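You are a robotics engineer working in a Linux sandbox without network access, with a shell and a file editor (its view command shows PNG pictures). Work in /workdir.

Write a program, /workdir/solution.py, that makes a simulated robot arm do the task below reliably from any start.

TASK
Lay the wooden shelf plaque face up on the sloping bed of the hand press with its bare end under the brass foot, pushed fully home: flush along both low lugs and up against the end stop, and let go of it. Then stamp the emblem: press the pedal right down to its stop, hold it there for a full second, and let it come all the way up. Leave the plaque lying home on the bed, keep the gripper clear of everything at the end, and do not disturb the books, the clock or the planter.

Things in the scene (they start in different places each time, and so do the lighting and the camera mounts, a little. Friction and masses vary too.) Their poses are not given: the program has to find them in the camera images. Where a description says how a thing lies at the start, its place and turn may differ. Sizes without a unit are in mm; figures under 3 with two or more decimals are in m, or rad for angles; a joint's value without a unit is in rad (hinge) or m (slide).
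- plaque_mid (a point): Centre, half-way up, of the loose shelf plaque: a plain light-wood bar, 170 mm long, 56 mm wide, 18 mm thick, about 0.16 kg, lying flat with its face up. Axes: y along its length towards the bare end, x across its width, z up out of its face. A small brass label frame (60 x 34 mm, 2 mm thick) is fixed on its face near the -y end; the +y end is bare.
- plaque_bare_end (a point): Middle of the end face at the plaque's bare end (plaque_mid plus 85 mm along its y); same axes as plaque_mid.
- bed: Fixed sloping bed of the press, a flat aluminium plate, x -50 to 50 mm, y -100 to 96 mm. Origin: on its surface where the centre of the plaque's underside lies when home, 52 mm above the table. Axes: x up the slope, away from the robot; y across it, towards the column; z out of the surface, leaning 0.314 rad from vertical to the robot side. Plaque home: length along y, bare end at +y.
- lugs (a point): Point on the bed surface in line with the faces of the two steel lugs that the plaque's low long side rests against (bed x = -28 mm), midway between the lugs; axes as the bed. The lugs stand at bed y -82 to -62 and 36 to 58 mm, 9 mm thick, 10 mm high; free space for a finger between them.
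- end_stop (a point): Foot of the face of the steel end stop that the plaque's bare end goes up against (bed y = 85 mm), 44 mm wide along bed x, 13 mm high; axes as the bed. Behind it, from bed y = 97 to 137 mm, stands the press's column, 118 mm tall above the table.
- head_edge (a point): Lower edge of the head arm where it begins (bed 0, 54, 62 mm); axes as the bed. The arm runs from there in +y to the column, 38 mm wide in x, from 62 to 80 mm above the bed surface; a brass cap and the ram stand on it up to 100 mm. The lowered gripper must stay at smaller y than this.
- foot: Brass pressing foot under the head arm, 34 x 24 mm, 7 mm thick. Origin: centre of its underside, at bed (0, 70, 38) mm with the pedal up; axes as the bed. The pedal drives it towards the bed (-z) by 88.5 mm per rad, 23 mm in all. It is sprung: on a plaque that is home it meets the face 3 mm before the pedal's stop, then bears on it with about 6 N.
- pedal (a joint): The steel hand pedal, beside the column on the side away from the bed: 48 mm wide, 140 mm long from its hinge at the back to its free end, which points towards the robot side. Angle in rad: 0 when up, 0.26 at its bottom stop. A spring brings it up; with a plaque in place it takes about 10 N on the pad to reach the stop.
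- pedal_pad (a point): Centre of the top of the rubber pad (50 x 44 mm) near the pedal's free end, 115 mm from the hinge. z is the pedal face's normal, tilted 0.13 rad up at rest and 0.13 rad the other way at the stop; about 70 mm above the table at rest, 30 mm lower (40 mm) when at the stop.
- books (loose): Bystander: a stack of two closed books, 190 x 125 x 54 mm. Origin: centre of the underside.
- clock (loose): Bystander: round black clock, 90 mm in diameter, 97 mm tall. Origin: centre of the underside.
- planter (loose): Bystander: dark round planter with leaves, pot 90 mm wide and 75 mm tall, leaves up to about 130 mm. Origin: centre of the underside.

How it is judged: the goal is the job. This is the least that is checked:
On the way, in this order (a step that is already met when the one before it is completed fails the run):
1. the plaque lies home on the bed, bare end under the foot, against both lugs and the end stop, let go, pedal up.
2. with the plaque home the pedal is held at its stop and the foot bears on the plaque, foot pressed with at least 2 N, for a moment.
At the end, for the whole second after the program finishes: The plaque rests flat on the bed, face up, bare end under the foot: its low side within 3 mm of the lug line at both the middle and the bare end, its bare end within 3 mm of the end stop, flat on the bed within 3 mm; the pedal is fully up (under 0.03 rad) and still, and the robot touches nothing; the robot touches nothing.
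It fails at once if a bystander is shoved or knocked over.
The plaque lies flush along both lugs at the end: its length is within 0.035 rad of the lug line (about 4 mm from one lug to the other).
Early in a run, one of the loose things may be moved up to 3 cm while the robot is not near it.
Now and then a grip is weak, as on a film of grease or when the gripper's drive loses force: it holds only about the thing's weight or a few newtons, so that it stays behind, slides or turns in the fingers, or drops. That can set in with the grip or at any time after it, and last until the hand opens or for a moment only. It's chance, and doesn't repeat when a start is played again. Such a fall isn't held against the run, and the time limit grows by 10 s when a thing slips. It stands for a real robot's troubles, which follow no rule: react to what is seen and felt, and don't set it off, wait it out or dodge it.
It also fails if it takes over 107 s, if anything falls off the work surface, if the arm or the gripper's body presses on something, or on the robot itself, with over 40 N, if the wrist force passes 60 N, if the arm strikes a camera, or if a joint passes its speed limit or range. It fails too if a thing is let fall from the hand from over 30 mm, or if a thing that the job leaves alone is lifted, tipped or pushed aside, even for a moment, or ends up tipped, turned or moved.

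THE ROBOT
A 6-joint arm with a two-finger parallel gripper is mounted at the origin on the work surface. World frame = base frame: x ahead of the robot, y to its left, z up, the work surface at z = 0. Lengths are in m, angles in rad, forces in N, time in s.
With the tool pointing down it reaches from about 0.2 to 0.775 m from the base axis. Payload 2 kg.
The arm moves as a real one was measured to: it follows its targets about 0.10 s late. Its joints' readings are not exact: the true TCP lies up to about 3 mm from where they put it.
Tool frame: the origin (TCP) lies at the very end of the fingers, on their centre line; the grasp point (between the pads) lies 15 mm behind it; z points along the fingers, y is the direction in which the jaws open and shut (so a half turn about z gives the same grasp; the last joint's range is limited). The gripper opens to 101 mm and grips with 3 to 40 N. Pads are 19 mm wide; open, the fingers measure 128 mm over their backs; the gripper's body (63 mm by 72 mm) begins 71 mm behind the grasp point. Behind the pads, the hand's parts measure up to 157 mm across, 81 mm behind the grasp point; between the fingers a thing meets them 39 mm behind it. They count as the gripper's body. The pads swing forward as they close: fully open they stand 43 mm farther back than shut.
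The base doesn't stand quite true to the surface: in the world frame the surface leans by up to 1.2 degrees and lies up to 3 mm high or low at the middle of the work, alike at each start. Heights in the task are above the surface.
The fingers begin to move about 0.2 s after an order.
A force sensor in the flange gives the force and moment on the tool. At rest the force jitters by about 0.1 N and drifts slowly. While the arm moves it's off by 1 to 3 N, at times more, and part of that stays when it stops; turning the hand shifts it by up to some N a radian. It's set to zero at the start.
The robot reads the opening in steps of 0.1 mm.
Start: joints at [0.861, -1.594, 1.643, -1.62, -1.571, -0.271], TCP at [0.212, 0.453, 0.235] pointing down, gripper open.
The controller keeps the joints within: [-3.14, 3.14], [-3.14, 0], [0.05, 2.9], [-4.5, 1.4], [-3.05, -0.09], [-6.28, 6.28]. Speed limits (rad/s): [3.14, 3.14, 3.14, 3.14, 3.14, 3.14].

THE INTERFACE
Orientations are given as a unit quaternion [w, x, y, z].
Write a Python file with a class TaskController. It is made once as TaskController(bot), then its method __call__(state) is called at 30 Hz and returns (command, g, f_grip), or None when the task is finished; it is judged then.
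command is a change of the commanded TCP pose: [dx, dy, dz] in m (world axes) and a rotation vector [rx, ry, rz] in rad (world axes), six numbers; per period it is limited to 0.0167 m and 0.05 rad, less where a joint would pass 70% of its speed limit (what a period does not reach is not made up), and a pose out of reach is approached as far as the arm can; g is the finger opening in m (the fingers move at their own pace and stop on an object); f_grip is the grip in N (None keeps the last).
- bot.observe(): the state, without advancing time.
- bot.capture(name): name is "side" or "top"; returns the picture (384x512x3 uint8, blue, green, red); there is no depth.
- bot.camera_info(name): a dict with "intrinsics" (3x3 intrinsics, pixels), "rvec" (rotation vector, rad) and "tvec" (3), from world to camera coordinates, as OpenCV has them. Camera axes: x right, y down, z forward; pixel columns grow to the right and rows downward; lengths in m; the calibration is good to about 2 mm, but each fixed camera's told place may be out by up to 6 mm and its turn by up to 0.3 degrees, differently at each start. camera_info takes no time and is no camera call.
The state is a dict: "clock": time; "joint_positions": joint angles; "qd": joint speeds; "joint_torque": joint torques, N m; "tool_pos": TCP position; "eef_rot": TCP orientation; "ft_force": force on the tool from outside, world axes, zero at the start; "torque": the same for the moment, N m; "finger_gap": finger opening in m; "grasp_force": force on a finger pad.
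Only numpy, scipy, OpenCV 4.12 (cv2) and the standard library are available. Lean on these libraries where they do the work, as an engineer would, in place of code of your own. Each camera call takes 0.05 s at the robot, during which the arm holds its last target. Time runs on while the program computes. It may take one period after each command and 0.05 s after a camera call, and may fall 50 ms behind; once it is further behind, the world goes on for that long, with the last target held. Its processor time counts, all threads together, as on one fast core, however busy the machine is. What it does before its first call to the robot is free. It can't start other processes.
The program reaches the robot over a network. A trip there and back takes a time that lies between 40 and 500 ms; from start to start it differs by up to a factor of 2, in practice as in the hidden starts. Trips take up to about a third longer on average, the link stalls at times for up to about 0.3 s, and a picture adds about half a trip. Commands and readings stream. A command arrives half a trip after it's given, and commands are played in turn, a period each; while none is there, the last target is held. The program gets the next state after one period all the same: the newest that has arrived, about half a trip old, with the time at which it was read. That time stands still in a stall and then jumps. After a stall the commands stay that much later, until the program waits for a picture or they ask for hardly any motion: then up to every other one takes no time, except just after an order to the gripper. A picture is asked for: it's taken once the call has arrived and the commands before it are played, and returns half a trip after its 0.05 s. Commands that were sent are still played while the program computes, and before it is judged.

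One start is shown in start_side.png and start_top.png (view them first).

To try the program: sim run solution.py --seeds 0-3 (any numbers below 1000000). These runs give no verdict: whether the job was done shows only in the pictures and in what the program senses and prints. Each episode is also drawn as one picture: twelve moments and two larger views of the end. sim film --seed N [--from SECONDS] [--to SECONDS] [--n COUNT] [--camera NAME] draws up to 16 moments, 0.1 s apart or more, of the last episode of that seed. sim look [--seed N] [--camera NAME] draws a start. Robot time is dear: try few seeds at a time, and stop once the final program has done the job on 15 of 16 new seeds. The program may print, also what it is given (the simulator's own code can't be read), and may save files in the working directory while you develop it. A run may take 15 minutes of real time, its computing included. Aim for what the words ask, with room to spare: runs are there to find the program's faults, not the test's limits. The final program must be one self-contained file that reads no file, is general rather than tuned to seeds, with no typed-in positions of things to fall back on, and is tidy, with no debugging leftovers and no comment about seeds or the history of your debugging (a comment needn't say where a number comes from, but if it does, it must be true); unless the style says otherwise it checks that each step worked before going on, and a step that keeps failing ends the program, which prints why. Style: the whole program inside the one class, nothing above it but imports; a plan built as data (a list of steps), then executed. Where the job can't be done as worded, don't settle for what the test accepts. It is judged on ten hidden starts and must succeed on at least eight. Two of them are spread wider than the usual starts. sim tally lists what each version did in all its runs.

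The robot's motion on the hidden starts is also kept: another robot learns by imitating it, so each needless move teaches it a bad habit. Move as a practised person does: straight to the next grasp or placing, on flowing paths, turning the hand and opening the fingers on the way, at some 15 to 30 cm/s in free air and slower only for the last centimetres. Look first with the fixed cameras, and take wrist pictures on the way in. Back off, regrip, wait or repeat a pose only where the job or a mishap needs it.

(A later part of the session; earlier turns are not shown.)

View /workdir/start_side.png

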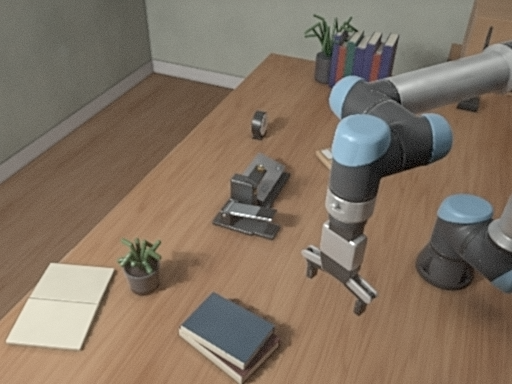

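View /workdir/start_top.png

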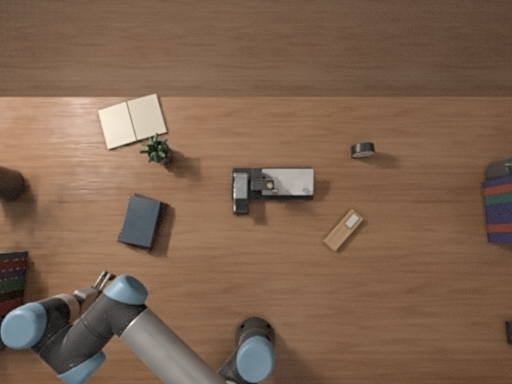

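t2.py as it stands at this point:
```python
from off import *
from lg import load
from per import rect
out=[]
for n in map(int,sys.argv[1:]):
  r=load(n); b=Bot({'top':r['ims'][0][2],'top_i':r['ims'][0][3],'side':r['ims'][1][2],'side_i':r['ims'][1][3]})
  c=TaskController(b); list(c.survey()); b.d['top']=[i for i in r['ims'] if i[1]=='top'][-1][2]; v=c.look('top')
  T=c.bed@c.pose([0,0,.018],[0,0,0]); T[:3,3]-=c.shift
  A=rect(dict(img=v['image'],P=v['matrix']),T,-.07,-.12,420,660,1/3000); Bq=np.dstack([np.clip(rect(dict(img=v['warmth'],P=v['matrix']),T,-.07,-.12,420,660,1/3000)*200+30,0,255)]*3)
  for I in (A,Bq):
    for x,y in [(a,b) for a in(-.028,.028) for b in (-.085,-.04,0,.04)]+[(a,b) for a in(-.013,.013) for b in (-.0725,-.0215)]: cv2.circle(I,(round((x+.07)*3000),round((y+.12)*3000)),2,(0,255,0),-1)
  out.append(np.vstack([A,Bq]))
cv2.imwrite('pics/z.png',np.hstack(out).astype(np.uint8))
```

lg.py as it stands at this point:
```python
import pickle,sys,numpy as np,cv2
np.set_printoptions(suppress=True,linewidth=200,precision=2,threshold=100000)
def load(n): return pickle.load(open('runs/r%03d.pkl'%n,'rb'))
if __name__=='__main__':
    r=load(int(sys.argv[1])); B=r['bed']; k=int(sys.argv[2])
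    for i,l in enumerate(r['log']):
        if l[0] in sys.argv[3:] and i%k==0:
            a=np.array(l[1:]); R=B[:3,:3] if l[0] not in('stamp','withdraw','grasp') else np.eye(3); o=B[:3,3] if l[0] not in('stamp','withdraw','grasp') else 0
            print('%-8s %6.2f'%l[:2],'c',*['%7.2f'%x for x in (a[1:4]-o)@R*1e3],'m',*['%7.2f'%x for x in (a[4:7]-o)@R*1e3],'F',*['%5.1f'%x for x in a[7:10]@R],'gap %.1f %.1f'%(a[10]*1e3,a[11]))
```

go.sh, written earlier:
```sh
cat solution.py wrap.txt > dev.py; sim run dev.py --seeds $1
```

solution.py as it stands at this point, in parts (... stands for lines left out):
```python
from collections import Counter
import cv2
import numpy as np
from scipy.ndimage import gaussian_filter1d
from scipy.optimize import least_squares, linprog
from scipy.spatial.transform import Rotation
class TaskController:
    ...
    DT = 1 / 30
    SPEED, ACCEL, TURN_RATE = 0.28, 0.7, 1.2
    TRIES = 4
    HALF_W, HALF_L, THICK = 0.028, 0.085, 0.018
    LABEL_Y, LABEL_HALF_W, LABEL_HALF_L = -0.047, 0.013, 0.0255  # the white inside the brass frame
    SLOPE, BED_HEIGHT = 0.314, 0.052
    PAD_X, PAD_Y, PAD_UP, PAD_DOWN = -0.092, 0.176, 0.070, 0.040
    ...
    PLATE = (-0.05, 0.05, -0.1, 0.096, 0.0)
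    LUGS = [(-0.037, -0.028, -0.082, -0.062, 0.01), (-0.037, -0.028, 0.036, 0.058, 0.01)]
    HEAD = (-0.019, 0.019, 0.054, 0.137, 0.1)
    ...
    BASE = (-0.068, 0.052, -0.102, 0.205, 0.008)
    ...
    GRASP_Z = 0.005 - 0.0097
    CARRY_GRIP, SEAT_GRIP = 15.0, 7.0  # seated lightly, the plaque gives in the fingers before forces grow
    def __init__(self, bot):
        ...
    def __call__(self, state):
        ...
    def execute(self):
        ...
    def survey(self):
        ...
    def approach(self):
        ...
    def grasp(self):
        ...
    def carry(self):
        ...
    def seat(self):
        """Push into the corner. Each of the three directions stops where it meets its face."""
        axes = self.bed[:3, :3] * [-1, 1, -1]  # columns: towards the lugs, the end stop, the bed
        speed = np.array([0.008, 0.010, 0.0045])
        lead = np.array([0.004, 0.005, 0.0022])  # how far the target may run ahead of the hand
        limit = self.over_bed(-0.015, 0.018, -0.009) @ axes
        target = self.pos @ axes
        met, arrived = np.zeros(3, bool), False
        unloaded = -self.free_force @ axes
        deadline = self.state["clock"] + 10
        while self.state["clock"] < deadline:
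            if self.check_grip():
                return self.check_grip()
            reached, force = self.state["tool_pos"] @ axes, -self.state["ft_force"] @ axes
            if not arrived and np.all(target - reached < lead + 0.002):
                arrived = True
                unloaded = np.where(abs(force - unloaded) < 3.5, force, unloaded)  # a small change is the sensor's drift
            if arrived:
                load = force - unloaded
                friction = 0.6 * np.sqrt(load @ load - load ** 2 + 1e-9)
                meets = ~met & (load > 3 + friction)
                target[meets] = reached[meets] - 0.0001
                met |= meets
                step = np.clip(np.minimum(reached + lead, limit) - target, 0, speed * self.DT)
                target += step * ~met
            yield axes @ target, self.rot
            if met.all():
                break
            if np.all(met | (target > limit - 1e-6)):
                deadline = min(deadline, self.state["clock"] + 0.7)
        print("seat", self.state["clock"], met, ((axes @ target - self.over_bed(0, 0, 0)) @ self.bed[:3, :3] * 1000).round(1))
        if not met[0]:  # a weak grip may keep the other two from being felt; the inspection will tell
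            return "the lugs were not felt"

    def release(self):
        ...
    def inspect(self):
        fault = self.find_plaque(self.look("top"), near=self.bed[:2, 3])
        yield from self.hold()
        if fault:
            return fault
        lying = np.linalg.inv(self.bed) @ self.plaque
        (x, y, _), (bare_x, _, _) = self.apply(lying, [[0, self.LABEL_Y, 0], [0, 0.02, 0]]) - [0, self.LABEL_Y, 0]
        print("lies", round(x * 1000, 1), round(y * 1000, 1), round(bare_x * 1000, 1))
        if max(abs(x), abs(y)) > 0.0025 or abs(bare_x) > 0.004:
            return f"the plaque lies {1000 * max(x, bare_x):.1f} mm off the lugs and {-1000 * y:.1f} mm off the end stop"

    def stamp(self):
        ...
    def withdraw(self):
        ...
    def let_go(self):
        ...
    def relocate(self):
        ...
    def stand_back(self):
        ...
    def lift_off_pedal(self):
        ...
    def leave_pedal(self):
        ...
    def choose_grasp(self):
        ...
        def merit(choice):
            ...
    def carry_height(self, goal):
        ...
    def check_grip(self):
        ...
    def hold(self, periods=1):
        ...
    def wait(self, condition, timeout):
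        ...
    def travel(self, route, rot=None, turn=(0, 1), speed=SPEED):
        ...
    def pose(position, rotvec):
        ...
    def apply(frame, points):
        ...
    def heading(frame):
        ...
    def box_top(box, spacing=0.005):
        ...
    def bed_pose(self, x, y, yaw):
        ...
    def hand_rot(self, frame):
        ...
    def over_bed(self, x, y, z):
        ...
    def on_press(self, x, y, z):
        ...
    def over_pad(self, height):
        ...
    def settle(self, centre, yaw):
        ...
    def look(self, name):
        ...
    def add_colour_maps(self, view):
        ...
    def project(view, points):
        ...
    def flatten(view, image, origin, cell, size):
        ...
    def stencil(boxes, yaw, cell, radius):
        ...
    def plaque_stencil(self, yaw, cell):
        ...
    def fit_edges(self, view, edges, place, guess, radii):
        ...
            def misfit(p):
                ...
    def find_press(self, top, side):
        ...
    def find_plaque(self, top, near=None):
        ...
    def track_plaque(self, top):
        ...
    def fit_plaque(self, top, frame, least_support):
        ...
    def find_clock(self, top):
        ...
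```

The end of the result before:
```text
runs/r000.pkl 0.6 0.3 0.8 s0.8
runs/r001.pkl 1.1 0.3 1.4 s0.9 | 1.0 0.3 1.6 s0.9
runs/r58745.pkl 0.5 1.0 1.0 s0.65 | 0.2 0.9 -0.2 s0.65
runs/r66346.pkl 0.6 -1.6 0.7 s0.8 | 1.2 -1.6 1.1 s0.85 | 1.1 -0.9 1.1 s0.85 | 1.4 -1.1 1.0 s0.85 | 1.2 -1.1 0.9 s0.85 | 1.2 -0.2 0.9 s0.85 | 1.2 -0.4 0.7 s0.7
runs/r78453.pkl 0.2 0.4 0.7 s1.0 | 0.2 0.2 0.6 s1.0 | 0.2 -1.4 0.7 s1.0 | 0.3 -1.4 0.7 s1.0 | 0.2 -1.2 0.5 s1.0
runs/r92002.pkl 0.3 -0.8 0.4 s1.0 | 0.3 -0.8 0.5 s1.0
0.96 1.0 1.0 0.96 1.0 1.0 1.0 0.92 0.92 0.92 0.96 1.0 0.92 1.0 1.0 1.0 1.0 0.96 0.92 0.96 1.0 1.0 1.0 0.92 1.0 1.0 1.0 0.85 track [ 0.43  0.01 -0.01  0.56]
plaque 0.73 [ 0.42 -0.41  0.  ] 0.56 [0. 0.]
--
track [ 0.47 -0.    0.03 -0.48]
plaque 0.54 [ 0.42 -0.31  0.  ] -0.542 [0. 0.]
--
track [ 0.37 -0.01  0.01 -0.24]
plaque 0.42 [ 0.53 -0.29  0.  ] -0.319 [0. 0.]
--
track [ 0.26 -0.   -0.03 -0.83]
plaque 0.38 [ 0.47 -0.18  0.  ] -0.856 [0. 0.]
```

```bash
cd /workdir; python3 - <<'E'
s=open('solution.py').read()
def rep(a,b):
    global s
    assert s.count(a)==1,a
    s=s.replace(a,b)
rep('''                met |= meets
''','''                met |= meets
                if meets[0] or meets[2]:
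                    met[1] = False  # the end stop comes last, and is kept pressed until the fingers open
                elif met.all():
                    target[1] = reached[1] + 0.003
''')
rep("[0.008, 0.010, 0.0045]","[0.008, 0.009, 0.0045]")
rep("[0, 0.02, 0]]","[0, 0.047, 0]]")
rep("if max(abs(x), abs(y)) > 0.0025 or abs(bare_x) > 0.004:","if max(abs(x), abs(y), abs(bare_x)) > 0.0027 or abs(bare_x - x) > 0.0025:")
open('solution.py','w').write(s)
E
bash go.sh 14-19 | grep -v -e clock -e drawn
```

```text
seed 14: ran (21.41 s, 0.37 s of it while the program computed)
  peaks (forces smoothed over 0.04 s; joint_speed as a share of its limit): {'wrist_N': 27.77, 'joint_speed': 0.44}
  printed:
    runs/r53466.pkl
    press [0.5266 0.098  0.1842] [  7.9 -13.   13.9] 0.7
    plaque 1.0 [ 0.3508 -0.3877  0.    ] 0.366 [0. 0.]
    grasp 0.082 0.0 room 0.012
    track [ 0.58   0.024 -0.003  0.366]
    plaque 1.0 [ 0.3718 -0.3927  0.    ] 0.363 [0. 0.]
    grasp 0.082 0.0 room 0.012
    seat 12.2833 [ True  True  True] [0.1 5.3 4.2]
    plaque 0.9 [0.5271 0.0986 0.0522] 0.183 [-0.3  -0.06]
    lies 0.6 0.5 0.7
    stop 17.2167 0.04068732453985506
    plaque 0.9 [0.527  0.0986 0.0521] 0.186 [-0.3  -0.06]
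    lies 0.6 0.5 0.4
    Done: the plaque is stamped and lies home.
seed 15: ran (21.17 s, 0.23 s of it while the program computed)
  peaks (forces smoothed over 0.04 s; joint_speed as a share of its limit): {'wrist_N': 23.01, 'joint_speed': 0.29}
  printed:
    runs/r75401.pkl
    press [ 0.6216  0.0037 -0.228 ] [-6.5  5.   1.2] 0.83
    plaque 1.0 [ 0.5201 -0.2746  0.    ] -0.204 [0. 0.]
    grasp 0.082 0.0 room 0.012
    track [ 0.517  0.006  0.006 -0.124]
    plaque 0.54 [ 0.5208 -0.2735  0.    ] -0.19 [0. 0.]
    grasp 0.082 0.0 room 0.012
    seat 11.4833 [ True  True  True] [6.5 7.2 1. ]
    plaque 0.95 [0.6234 0.0034 0.0526] -0.23 [-0.3   0.07]
    lies 1.9 0.1 2.0
    stop 16.925 0.04004758669065014
    plaque 0.95 [0.6234 0.0032 0.0526] -0.231 [-0.3   0.07]
    lies 1.9 -0.1 2.1
    Done: the plaque is stamped and lies home.
seed 16: ran (21.99 s, 0.33 s of it while the program computed)
  peaks (forces smoothed over 0.04 s; joint_speed as a share of its limit): {'wrist_N': 24.96, 'joint_speed': 0.46}
  printed:
    runs/r56458.pkl
    press [ 0.5673  0.0607 -0.0761] [9.3 1.7 6.4] 0.87
    plaque 1.0 [ 0.3707 -0.3885  0.    ] 0.655 [0. 0.]
    grasp 0.082 0.0 room 0.012
    track [ 0.55  -0.006 -0.015  0.655]
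    plaque 0.85 [ 0.3638 -0.4052  0.    ] 0.651 [0. 0.]
    grasp 0.082 0.0 room 0.012
    seat 12.675 [ True  True  True] [ 2.3 10.2  3.7]
    plaque 0.95 [0.5679 0.0612 0.0522] -0.071 [-0.31  0.02]
    lies 0.9 0.6 0.3
    stop 17.7833 0.04068461336469879
    plaque 0.85 [0.5679 0.0612 0.0522] -0.067 [-0.31  0.02]
    lies 1.1 0.6 0.2
    Done: the plaque is stamped and lies home.
seed 17: ran (22.95 s, 0.38 s of it while the program computed)
  peaks (forces smoothed over 0.04 s; joint_speed as a share of its limit): {'wrist_N': 24.48, 'joint_speed': 0.33}
  printed:
    runs/r53894.pkl
    press [ 0.5703  0.088  -0.065 ] [  8.  -11.1   8.7] 0.96
    plaque 0.96 [ 0.4898 -0.3399  0.    ] 0.069 [0. 0.]
    grasp 0.082 0.0 room 0.012
    track [ 0.518  0.003 -0.009  0.069]
    plaque 0.77 [ 0.4904 -0.3557  0.    ] 0.068 [0. 0.]
    grasp 0.082 0.0 room 0.012
    seat 12.9417 [ True  True  True] [ 4.1 10.   2. ]
    plaque 0.55 [0.5712 0.0899 0.0523] -0.087 [-0.31  0.02]
    lies -0.3 2.0 1.9
    stop 18.55 0.04063787656822661
    plaque 0.55 [0.5716 0.0896 0.0524] -0.079 [-0.31  0.02]
    lies 0.6 1.7 1.9
    Done: the plaque is stamped and lies home.
seed 18: ran (21.85 s, 0.37 s of it while the program computed)
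  peaks (forces smoothed over 0.04 s; joint_speed as a share of its limit): {'wrist_N': 22.64, 'joint_speed': 0.37}
  printed:
    runs/r92529.pkl
    press [ 0.6094  0.0658 -0.2148] [-2.3 11.2  1.7] 0.83
    plaque 0.96 [ 0.4094 -0.3308  0.    ] 0.03 [0. 0.]
    grasp 0.082 0.0 room 0.012
    track [0.616 0.006 0.033 0.03 ]
    plaque 0.85 [ 0.4121 -0.3013  0.    ] 0.027 [0. 0.]
    grasp 0.082 0.0 room 0.012
    seat 12.55 [ True  True  True] [ 4.3 11.2  2.2]
    plaque 0.8 [0.611  0.0661 0.0525] -0.205 [-0.3   0.07]
    lies 2.0 0.7 1.1
    stop 17.65 0.04098420541589051
    plaque 0.8 [0.6107 0.066  0.0524] -0.205 [-0.3   0.07]
    lies 1.8 0.4 0.9
    Done: the plaque is stamped and lies home.
seed 19: ran (65.53 s, 1.02 s of it while the program computed)
  peaks (forces smoothed over 0.04 s; joint_speed as a share of its limit): {'wrist_N': 24.39, 'joint_speed': 0.33}
  printed:
    runs/r48192.pkl
    press [ 0.6011 -0.0165 -0.2178] [-1.9  2.7  5.3] 0.83
    plaque 0.92 [ 0.504  -0.2788  0.    ] 0.128 [0. 0.]
    grasp 0.082 0.0 room 0.012
    track [0.454 0.    0.006 0.128]
    plaque 0.58 [ 0.5042 -0.2777  0.    ] 0.13 [0. 0.]
    grasp 0.082 0.0 room 0.012
    seat 10.7667 [ True  True  True] [-1.5  6.8  3.2]
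    plaque 0.7 [ 0.6046 -0.0156  0.0531] -0.252 [-0.3   0.07]
    lies 1.8 1.7 5.2
    inspect failed at 13.4 s: the plaque lies 5.2 mm off the lugs and -1.7 mm off the end stop
    plaque 0.5 [ 0.6014 -0.0157  0.052 ] -0.202 [-0.3   0.07]
    grasp 0.082 0.0 room 0.012
    seat 23.1583 [ True False  True] [-1.8 18.  -3.4]
    plaque 0.45 [ 0.6017 -0.0156  0.0521] -0.198 [-0.3   0.07]
    lies 1.4 1.0 -0.6
    stop 27.9083 0.04091310710965209
    plaque 0.5 [ 0.6009 -0.0155  0.0519] -0.19 [-0.3   0.07]
    lies 0.9 1.0 -1.8
    withdraw failed at 30.5 s: the plaque lies 0.9 mm off the lugs and -1.0 mm off the end stop
    plaque 0.5 [ 0.6011 -0.0152  0.0519] -0.197 [-0.3   0.07]
    grasp 0.082 0.0 room 0.012
    seat 40.0833 [ True False  True] [-1.7 18.   1.8]
    plaque 0.7 [ 0.6046 -0.0159  0.0531] -0.253 [-0.3   0.07]
    lies 1.7 1.4 5.2
    inspect failed at 42.8 s: the plaque lies 5.2 mm off the lugs and -1.4 mm off the end stop
    plaque 0.5 [ 0.6008 -0.0149  0.0518] -0.188 [-0.3   0.07]
    grasp 0.082 0.0 room 0.012
    seat 50.5917 [ True  True  True] [0.2 5.6 0.2]
    plaque 0.8 [ 0.6047 -0.0161  0.0531] -0.255 [-0.3   0.07]
    lies 1.8 1.2 5.5
    inspect failed at 53.3 s: the plaque lies 5.5 mm off the lugs and -1.2 mm off the end stop
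    plaque 0.5 [ 0.6014 -0.0153  0.052 ] -0.203 [-0.3   0.07]
    grasp 0.082 0.0 room 0.012
    seat 61.1 [ True  True  True] [-1.   5.2  0.1]
    plaque 0.55 [ 0.6009 -0.0153  0.0519] -0.188 [-0.3   0.07]
    lies 1.0 1.2 -2.0
    inspect failed at 64.0 s: the plaque lies 1.0 mm off the lugs and -1.2 mm off the end stop
    Giving up: inspect keeps failing.
6 run
```

```bash
cd /workdir; python3 t2.py 75401 53894 92529 48192 > /dev/null; python3 lg.py 75401 2 seat release| head -42;  python3 lg.py 48192 4 carry seat | awk '$2>17 && $2<24'
```

View /workdir/pics/z.png

```text
seat       8.72 c   10.00  -14.00    1.80 m   10.22  -40.33   11.35 F  -0.7   0.4  -1.5 gap 55.7 12.5
seat       8.79 c   10.00  -14.00    1.80 m    9.69  -32.69    6.60 F  -1.3  -0.3  -1.7 gap 55.7 12.5
seat       8.86 c   10.00  -14.00    1.80 m    9.59  -25.84    4.15 F  -1.5  -0.4  -0.7 gap 55.7 12.5
seat       8.93 c    9.73  -14.00    1.65 m    9.70  -20.45    2.97 F  -1.4  -0.2  -0.9 gap 55.7 12.5
seat       8.99 c    9.20  -13.56    1.35 m    9.68  -16.78    2.18 F  -1.2   0.0  -0.6 gap 55.7 12.5
seat       9.04 c    8.67  -12.96    1.05 m    9.71  -15.17    1.87 F  -1.2   0.2  -0.6 gap 55.7 12.5
seat       9.12 c    8.13  -12.36    0.75 m    9.73  -14.12    1.66 F  -0.9   0.0  -0.8 gap 55.7 12.5
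seat       9.19 c    7.60  -11.76    0.45 m    9.74  -14.01    1.64 F  -0.9  -0.2  -0.3 gap 55.7 12.5
seat       9.25 c    7.07  -11.16    0.15 m    9.78  -13.97    1.65 F  -1.1  -0.2  -0.3 gap 55.7 12.5
seat       9.32 c    6.53  -10.56   -0.15 m    9.68  -13.98    1.58 F  -0.9  -0.4  -0.8 gap 55.7 12.5
seat       9.39 c    6.00   -9.96   -0.45 m    9.28  -13.77    1.36 F  -1.3  -0.2  -0.8 gap 55.7 12.5
seat       9.45 c    5.47   -9.36   -0.75 m    8.81  -13.35    1.10 F  -1.4  -0.3  -0.4 gap 55.7 12.5
seat       9.53 c    4.93   -8.76   -1.05 m    8.26  -12.69    0.79 F  -1.0  -0.1  -0.3 gap 55.7 12.5
seat       9.59 c    4.40   -8.16   -1.35 m    7.72  -12.12    0.48 F  -1.2   0.0  -1.0 gap 55.7 12.5
seat       9.66 c    3.87   -7.56   -1.65 m    7.15  -11.51    0.17 F  -1.6  -0.2  -1.0 gap 55.7 12.5
seat       9.72 c    3.33   -6.96   -1.95 m    6.63  -10.91   -0.13 F  -1.5  -0.4  -0.4 gap 55.7 12.5
seat       9.79 c    2.80   -6.36   -2.25 m    6.39  -10.39   -0.29 F   1.7  -1.2  -0.4 gap 55.7 12.5
seat       9.86 c    6.46   -5.76   -2.55 m    6.24   -9.87   -0.42 F   3.6  -1.2  -0.2 gap 55.7 12.5
seat       9.92 c    6.46   -5.16   -2.69 m    6.17   -9.47   -0.49 F   5.9  -1.7  -0.5 gap 55.7 12.5
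seat       9.97 c    6.46   -4.56   -2.77 m    6.09   -9.06   -0.57 F   8.1  -2.4  -0.2 gap 55.7 12.5
seat      10.05 c    6.46   -3.96   -2.87 m    5.98   -8.54   -0.67 F  11.0  -3.0  -0.0 gap 55.7 12.5
seat      10.12 c    6.46   -3.36   -2.99 m    5.86   -8.00   -0.79 F  13.0  -3.9   0.1 gap 55.7 12.5
seat      10.18 c    6.46   -2.76   -3.08 m    5.88   -7.56   -0.88 F  12.6  -3.9   0.8 gap 55.7 12.5
seat      10.26 c    6.46   -2.16   -3.38 m    6.37   -6.47   -1.83 F   2.0  -0.7   0.0 gap 55.7 12.4
seat      10.32 c    6.46   -1.56   -3.68 m    6.45   -5.69   -2.49 F   0.0  -0.6  -0.4 gap 55.7 12.4
seat      10.39 c    6.46   -0.96   -3.98 m    6.49   -5.02   -2.72 F  -0.2  -0.3  -0.5 gap 55.7 12.4
seat      10.46 c    6.46   -0.36   -4.28 m    6.49   -4.41   -2.85 F   0.2  -0.7  -0.8 gap 55.7 12.4
seat      10.52 c    6.46    0.24   -4.58 m    6.49   -3.86   -2.95 F   0.1  -0.9  -0.4 gap 55.7 12.4
seat      10.59 c    6.46    0.84   -4.88 m    6.47   -3.15   -3.07 F   0.4  -0.3  -0.5 gap 55.7 12.4
seat      10.64 c    6.46    1.44   -5.18 m    6.51   -2.75   -3.18 F   0.2  -0.5  -0.8 gap 55.7 12.4
seat      10.72 c    6.46    2.04   -5.48 m    6.48   -1.97   -3.54 F   0.3  -0.5  -0.8 gap 55.7 12.4
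seat      10.79 c    6.46    2.64   -3.72 m    6.48   -1.36   -3.82 F  -1.4  -1.4   3.3 gap 55.7 12.6
seat      10.86 c    6.46    3.24   -3.72 m    6.68   -0.87   -3.93 F  -2.2  -2.0   6.6 gap 55.7 11.4
seat      10.93 c    6.46    3.84   -3.72 m    6.94   -0.34   -3.99 F  -2.3  -2.7  10.0 gap 55.7 10.5
seat      10.99 c    6.46    4.44   -3.72 m    7.15    0.12   -4.09 F  -3.2  -3.3  13.8 gap 55.8 9.0
seat      11.06 c    6.46    5.04   -3.72 m    7.34    0.64   -4.19 F  -3.4  -4.4  16.6 gap 55.8 7.8
seat      11.11 c    6.46    5.64   -3.72 m    7.47    1.02   -4.33 F  -2.7  -4.7  16.7 gap 55.8 7.7
seat      11.18 c    6.46    6.24   -3.72 m    7.30    1.85   -4.16 F  -0.9  -0.8   1.9 gap 55.8 7.0
seat      11.25 c    6.46    6.84   -3.72 m    6.44    2.77   -3.98 F  -1.2  -0.2  -0.3 gap 55.8 7.9
seat      11.32 c    6.46    7.44   -3.72 m    6.44    3.46   -3.78 F  -0.2  -0.8  -0.5 gap 55.8 8.0
seat      11.39 c    6.46    8.04   -3.72 m    6.43    4.05   -3.78 F   0.1  -0.9  -0.7 gap 55.8 8.0
seat      11.45 c    6.46    7.19   -3.72 m    6.42    4.19   -3.79 F  -0.6  -5.7  -0.1 gap 55.8 8.1
carry     18.48 c    4.84   -0.86   -3.79 m    4.26    0.93   -4.54 F  -0.9   0.2   3.1 gap 55.7 14.8
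carry     18.62 c    7.42   -7.43   -1.04 m    4.26    0.93   -4.54 F  -1.0   0.2   3.0 gap 55.7 14.8
carry     18.76 c    9.71  -13.26    0.86 m    4.27    0.80   -4.53 F  -0.8   0.9  -0.1 gap 55.7 12.4
seat      18.89 c    9.73  -13.70    1.65 m    5.21   -2.32   -3.22 F  -1.0   1.0  -1.5 gap 55.7 12.3
seat      19.02 c    8.67  -12.50    1.05 m    7.87   -8.81   -0.75 F  -0.2   0.6  -2.0 gap 55.7 8.8
seat      19.16 c    7.60  -11.30    0.45 m    9.62  -13.35    1.08 F  -1.2  -0.0  -1.5 gap 55.7 8.0
seat      19.29 c    6.53  -10.10   -0.15 m    9.46  -13.41    1.47 F  -0.8   0.9   0.0 gap 55.7 7.9
seat      19.42 c    5.47   -8.90   -0.75 m    8.58  -12.37    1.02 F  -0.4   0.4   0.7 gap 55.7 8.1
seat      19.56 c    4.40   -7.70   -1.35 m    7.43  -11.10    0.39 F  -0.0   0.4   0.5 gap 55.7 8.4
seat      19.69 c    3.33   -6.50   -1.95 m    6.39   -9.88   -0.22 F  -0.1   0.1   0.6 gap 55.7 8.6
seat      19.82 c    2.27   -5.30   -2.55 m    5.29   -8.70   -0.82 F  -0.7  -0.7   1.0 gap 55.7 8.9
seat      19.95 c    1.20   -4.10   -3.15 m    4.30   -7.58   -1.38 F   0.0  -0.5   1.0 gap 55.7 9.1
seat      20.09 c    0.13   -2.90   -3.75 m    3.19   -6.29   -2.00 F  -0.8  -0.4   0.0 gap 55.7 9.3
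seat      20.23 c   -0.93   -1.70   -4.35 m    2.14   -5.09   -2.58 F   0.1   0.2   0.9 gap 55.7 9.6
seat      20.36 c   -2.00   -0.50   -4.95 m    1.05   -3.88   -3.22 F  -0.6   0.3   1.0 gap 55.7 9.8
seat      20.49 c   -3.07    0.70   -5.55 m    0.03   -2.69   -3.79 F   0.2   0.3   0.8 gap 55.7 10.1
seat      20.62 c   -4.13    1.90   -6.15 m   -0.98   -1.58   -4.35 F  -0.3   0.4   0.8 gap 55.7 10.3
seat      20.75 c   -5.20    3.10   -6.75 m   -1.81   -0.41   -4.87 F   3.2  -0.8   0.1 gap 55.7 10.5
seat      20.89 c   -1.75    4.30   -7.25 m   -1.96    0.73   -5.05 F   8.8  -0.7   0.4 gap 55.7 10.5
seat      21.02 c   -1.75    5.50   -7.40 m   -2.09    1.75   -5.20 F  13.5  -1.2   0.1 gap 55.7 10.6
seat      21.16 c   -1.75    6.70   -7.88 m   -1.76    3.17   -6.27 F   1.4  -0.2   0.6 gap 55.7 11.0
seat      21.29 c   -1.75    7.90   -8.48 m   -1.66    4.45   -7.16 F  -0.4  -0.3   0.8 gap 55.7 11.4
seat      21.43 c   -1.75    9.10   -9.08 m   -1.64    5.68   -7.40 F  -0.2  -0.4   0.9 gap 55.7 11.5
seat      21.56 c   -1.75   10.30   -9.68 m   -1.66    6.86   -7.93 F  -0.8  -0.7   1.1 gap 55.7 11.8
seat      21.69 c   -1.75   11.50   -8.07 m   -1.31    8.07   -8.27 F  -1.3  -0.9   7.2 gap 55.8 14.2
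seat      21.82 c   -1.75   12.70   -8.07 m   -0.74    9.18   -8.43 F  -1.3  -1.3  12.6 gap 55.8 15.8
seat      21.96 c   -1.75   13.90   -8.07 m   -0.80   10.41   -8.25 F   0.2  -1.4   2.1 gap 55.8 8.5
seat      22.09 c   -1.75   15.10   -8.07 m   -1.62   11.64   -8.02 F   0.1  -0.6  -0.6 gap 55.8 7.5
seat      22.23 c   -1.75   16.30   -8.07 m   -1.61   12.84   -7.99 F   0.5  -0.5  -0.8 gap 55.8 7.5
seat      22.36 c   -1.75   17.50   -8.07 m   -1.58   14.03   -7.99 F   0.7  -0.7  -0.2 gap 55.8 7.5
seat      22.49 c   -1.75   18.00   -8.07 m   -1.62   15.22   -8.00 F   0.3  -0.5  -0.4 gap 55.8 7.5
seat      22.62 c   -1.75   18.00   -8.07 m   -1.58   16.41   -7.98 F   0.5  -0.8  -0.1 gap 55.8 7.5
seat      22.76 c   -1.75   18.00   -8.07 m   -1.59   17.57   -7.98 F   0.6  -0.6  -0.2 gap 55.8 7.5
seat      22.89 c   -1.75   18.00   -8.07 m   -1.60   17.90   -7.98 F   0.7  -0.5  -0.4 gap 55.8 7.5
seat      23.02 c   -1.75   18.00   -8.07 m   -1.59   17.89   -7.98 F   0.5  -0.4  -0.4 gap 55.8 7.5
```

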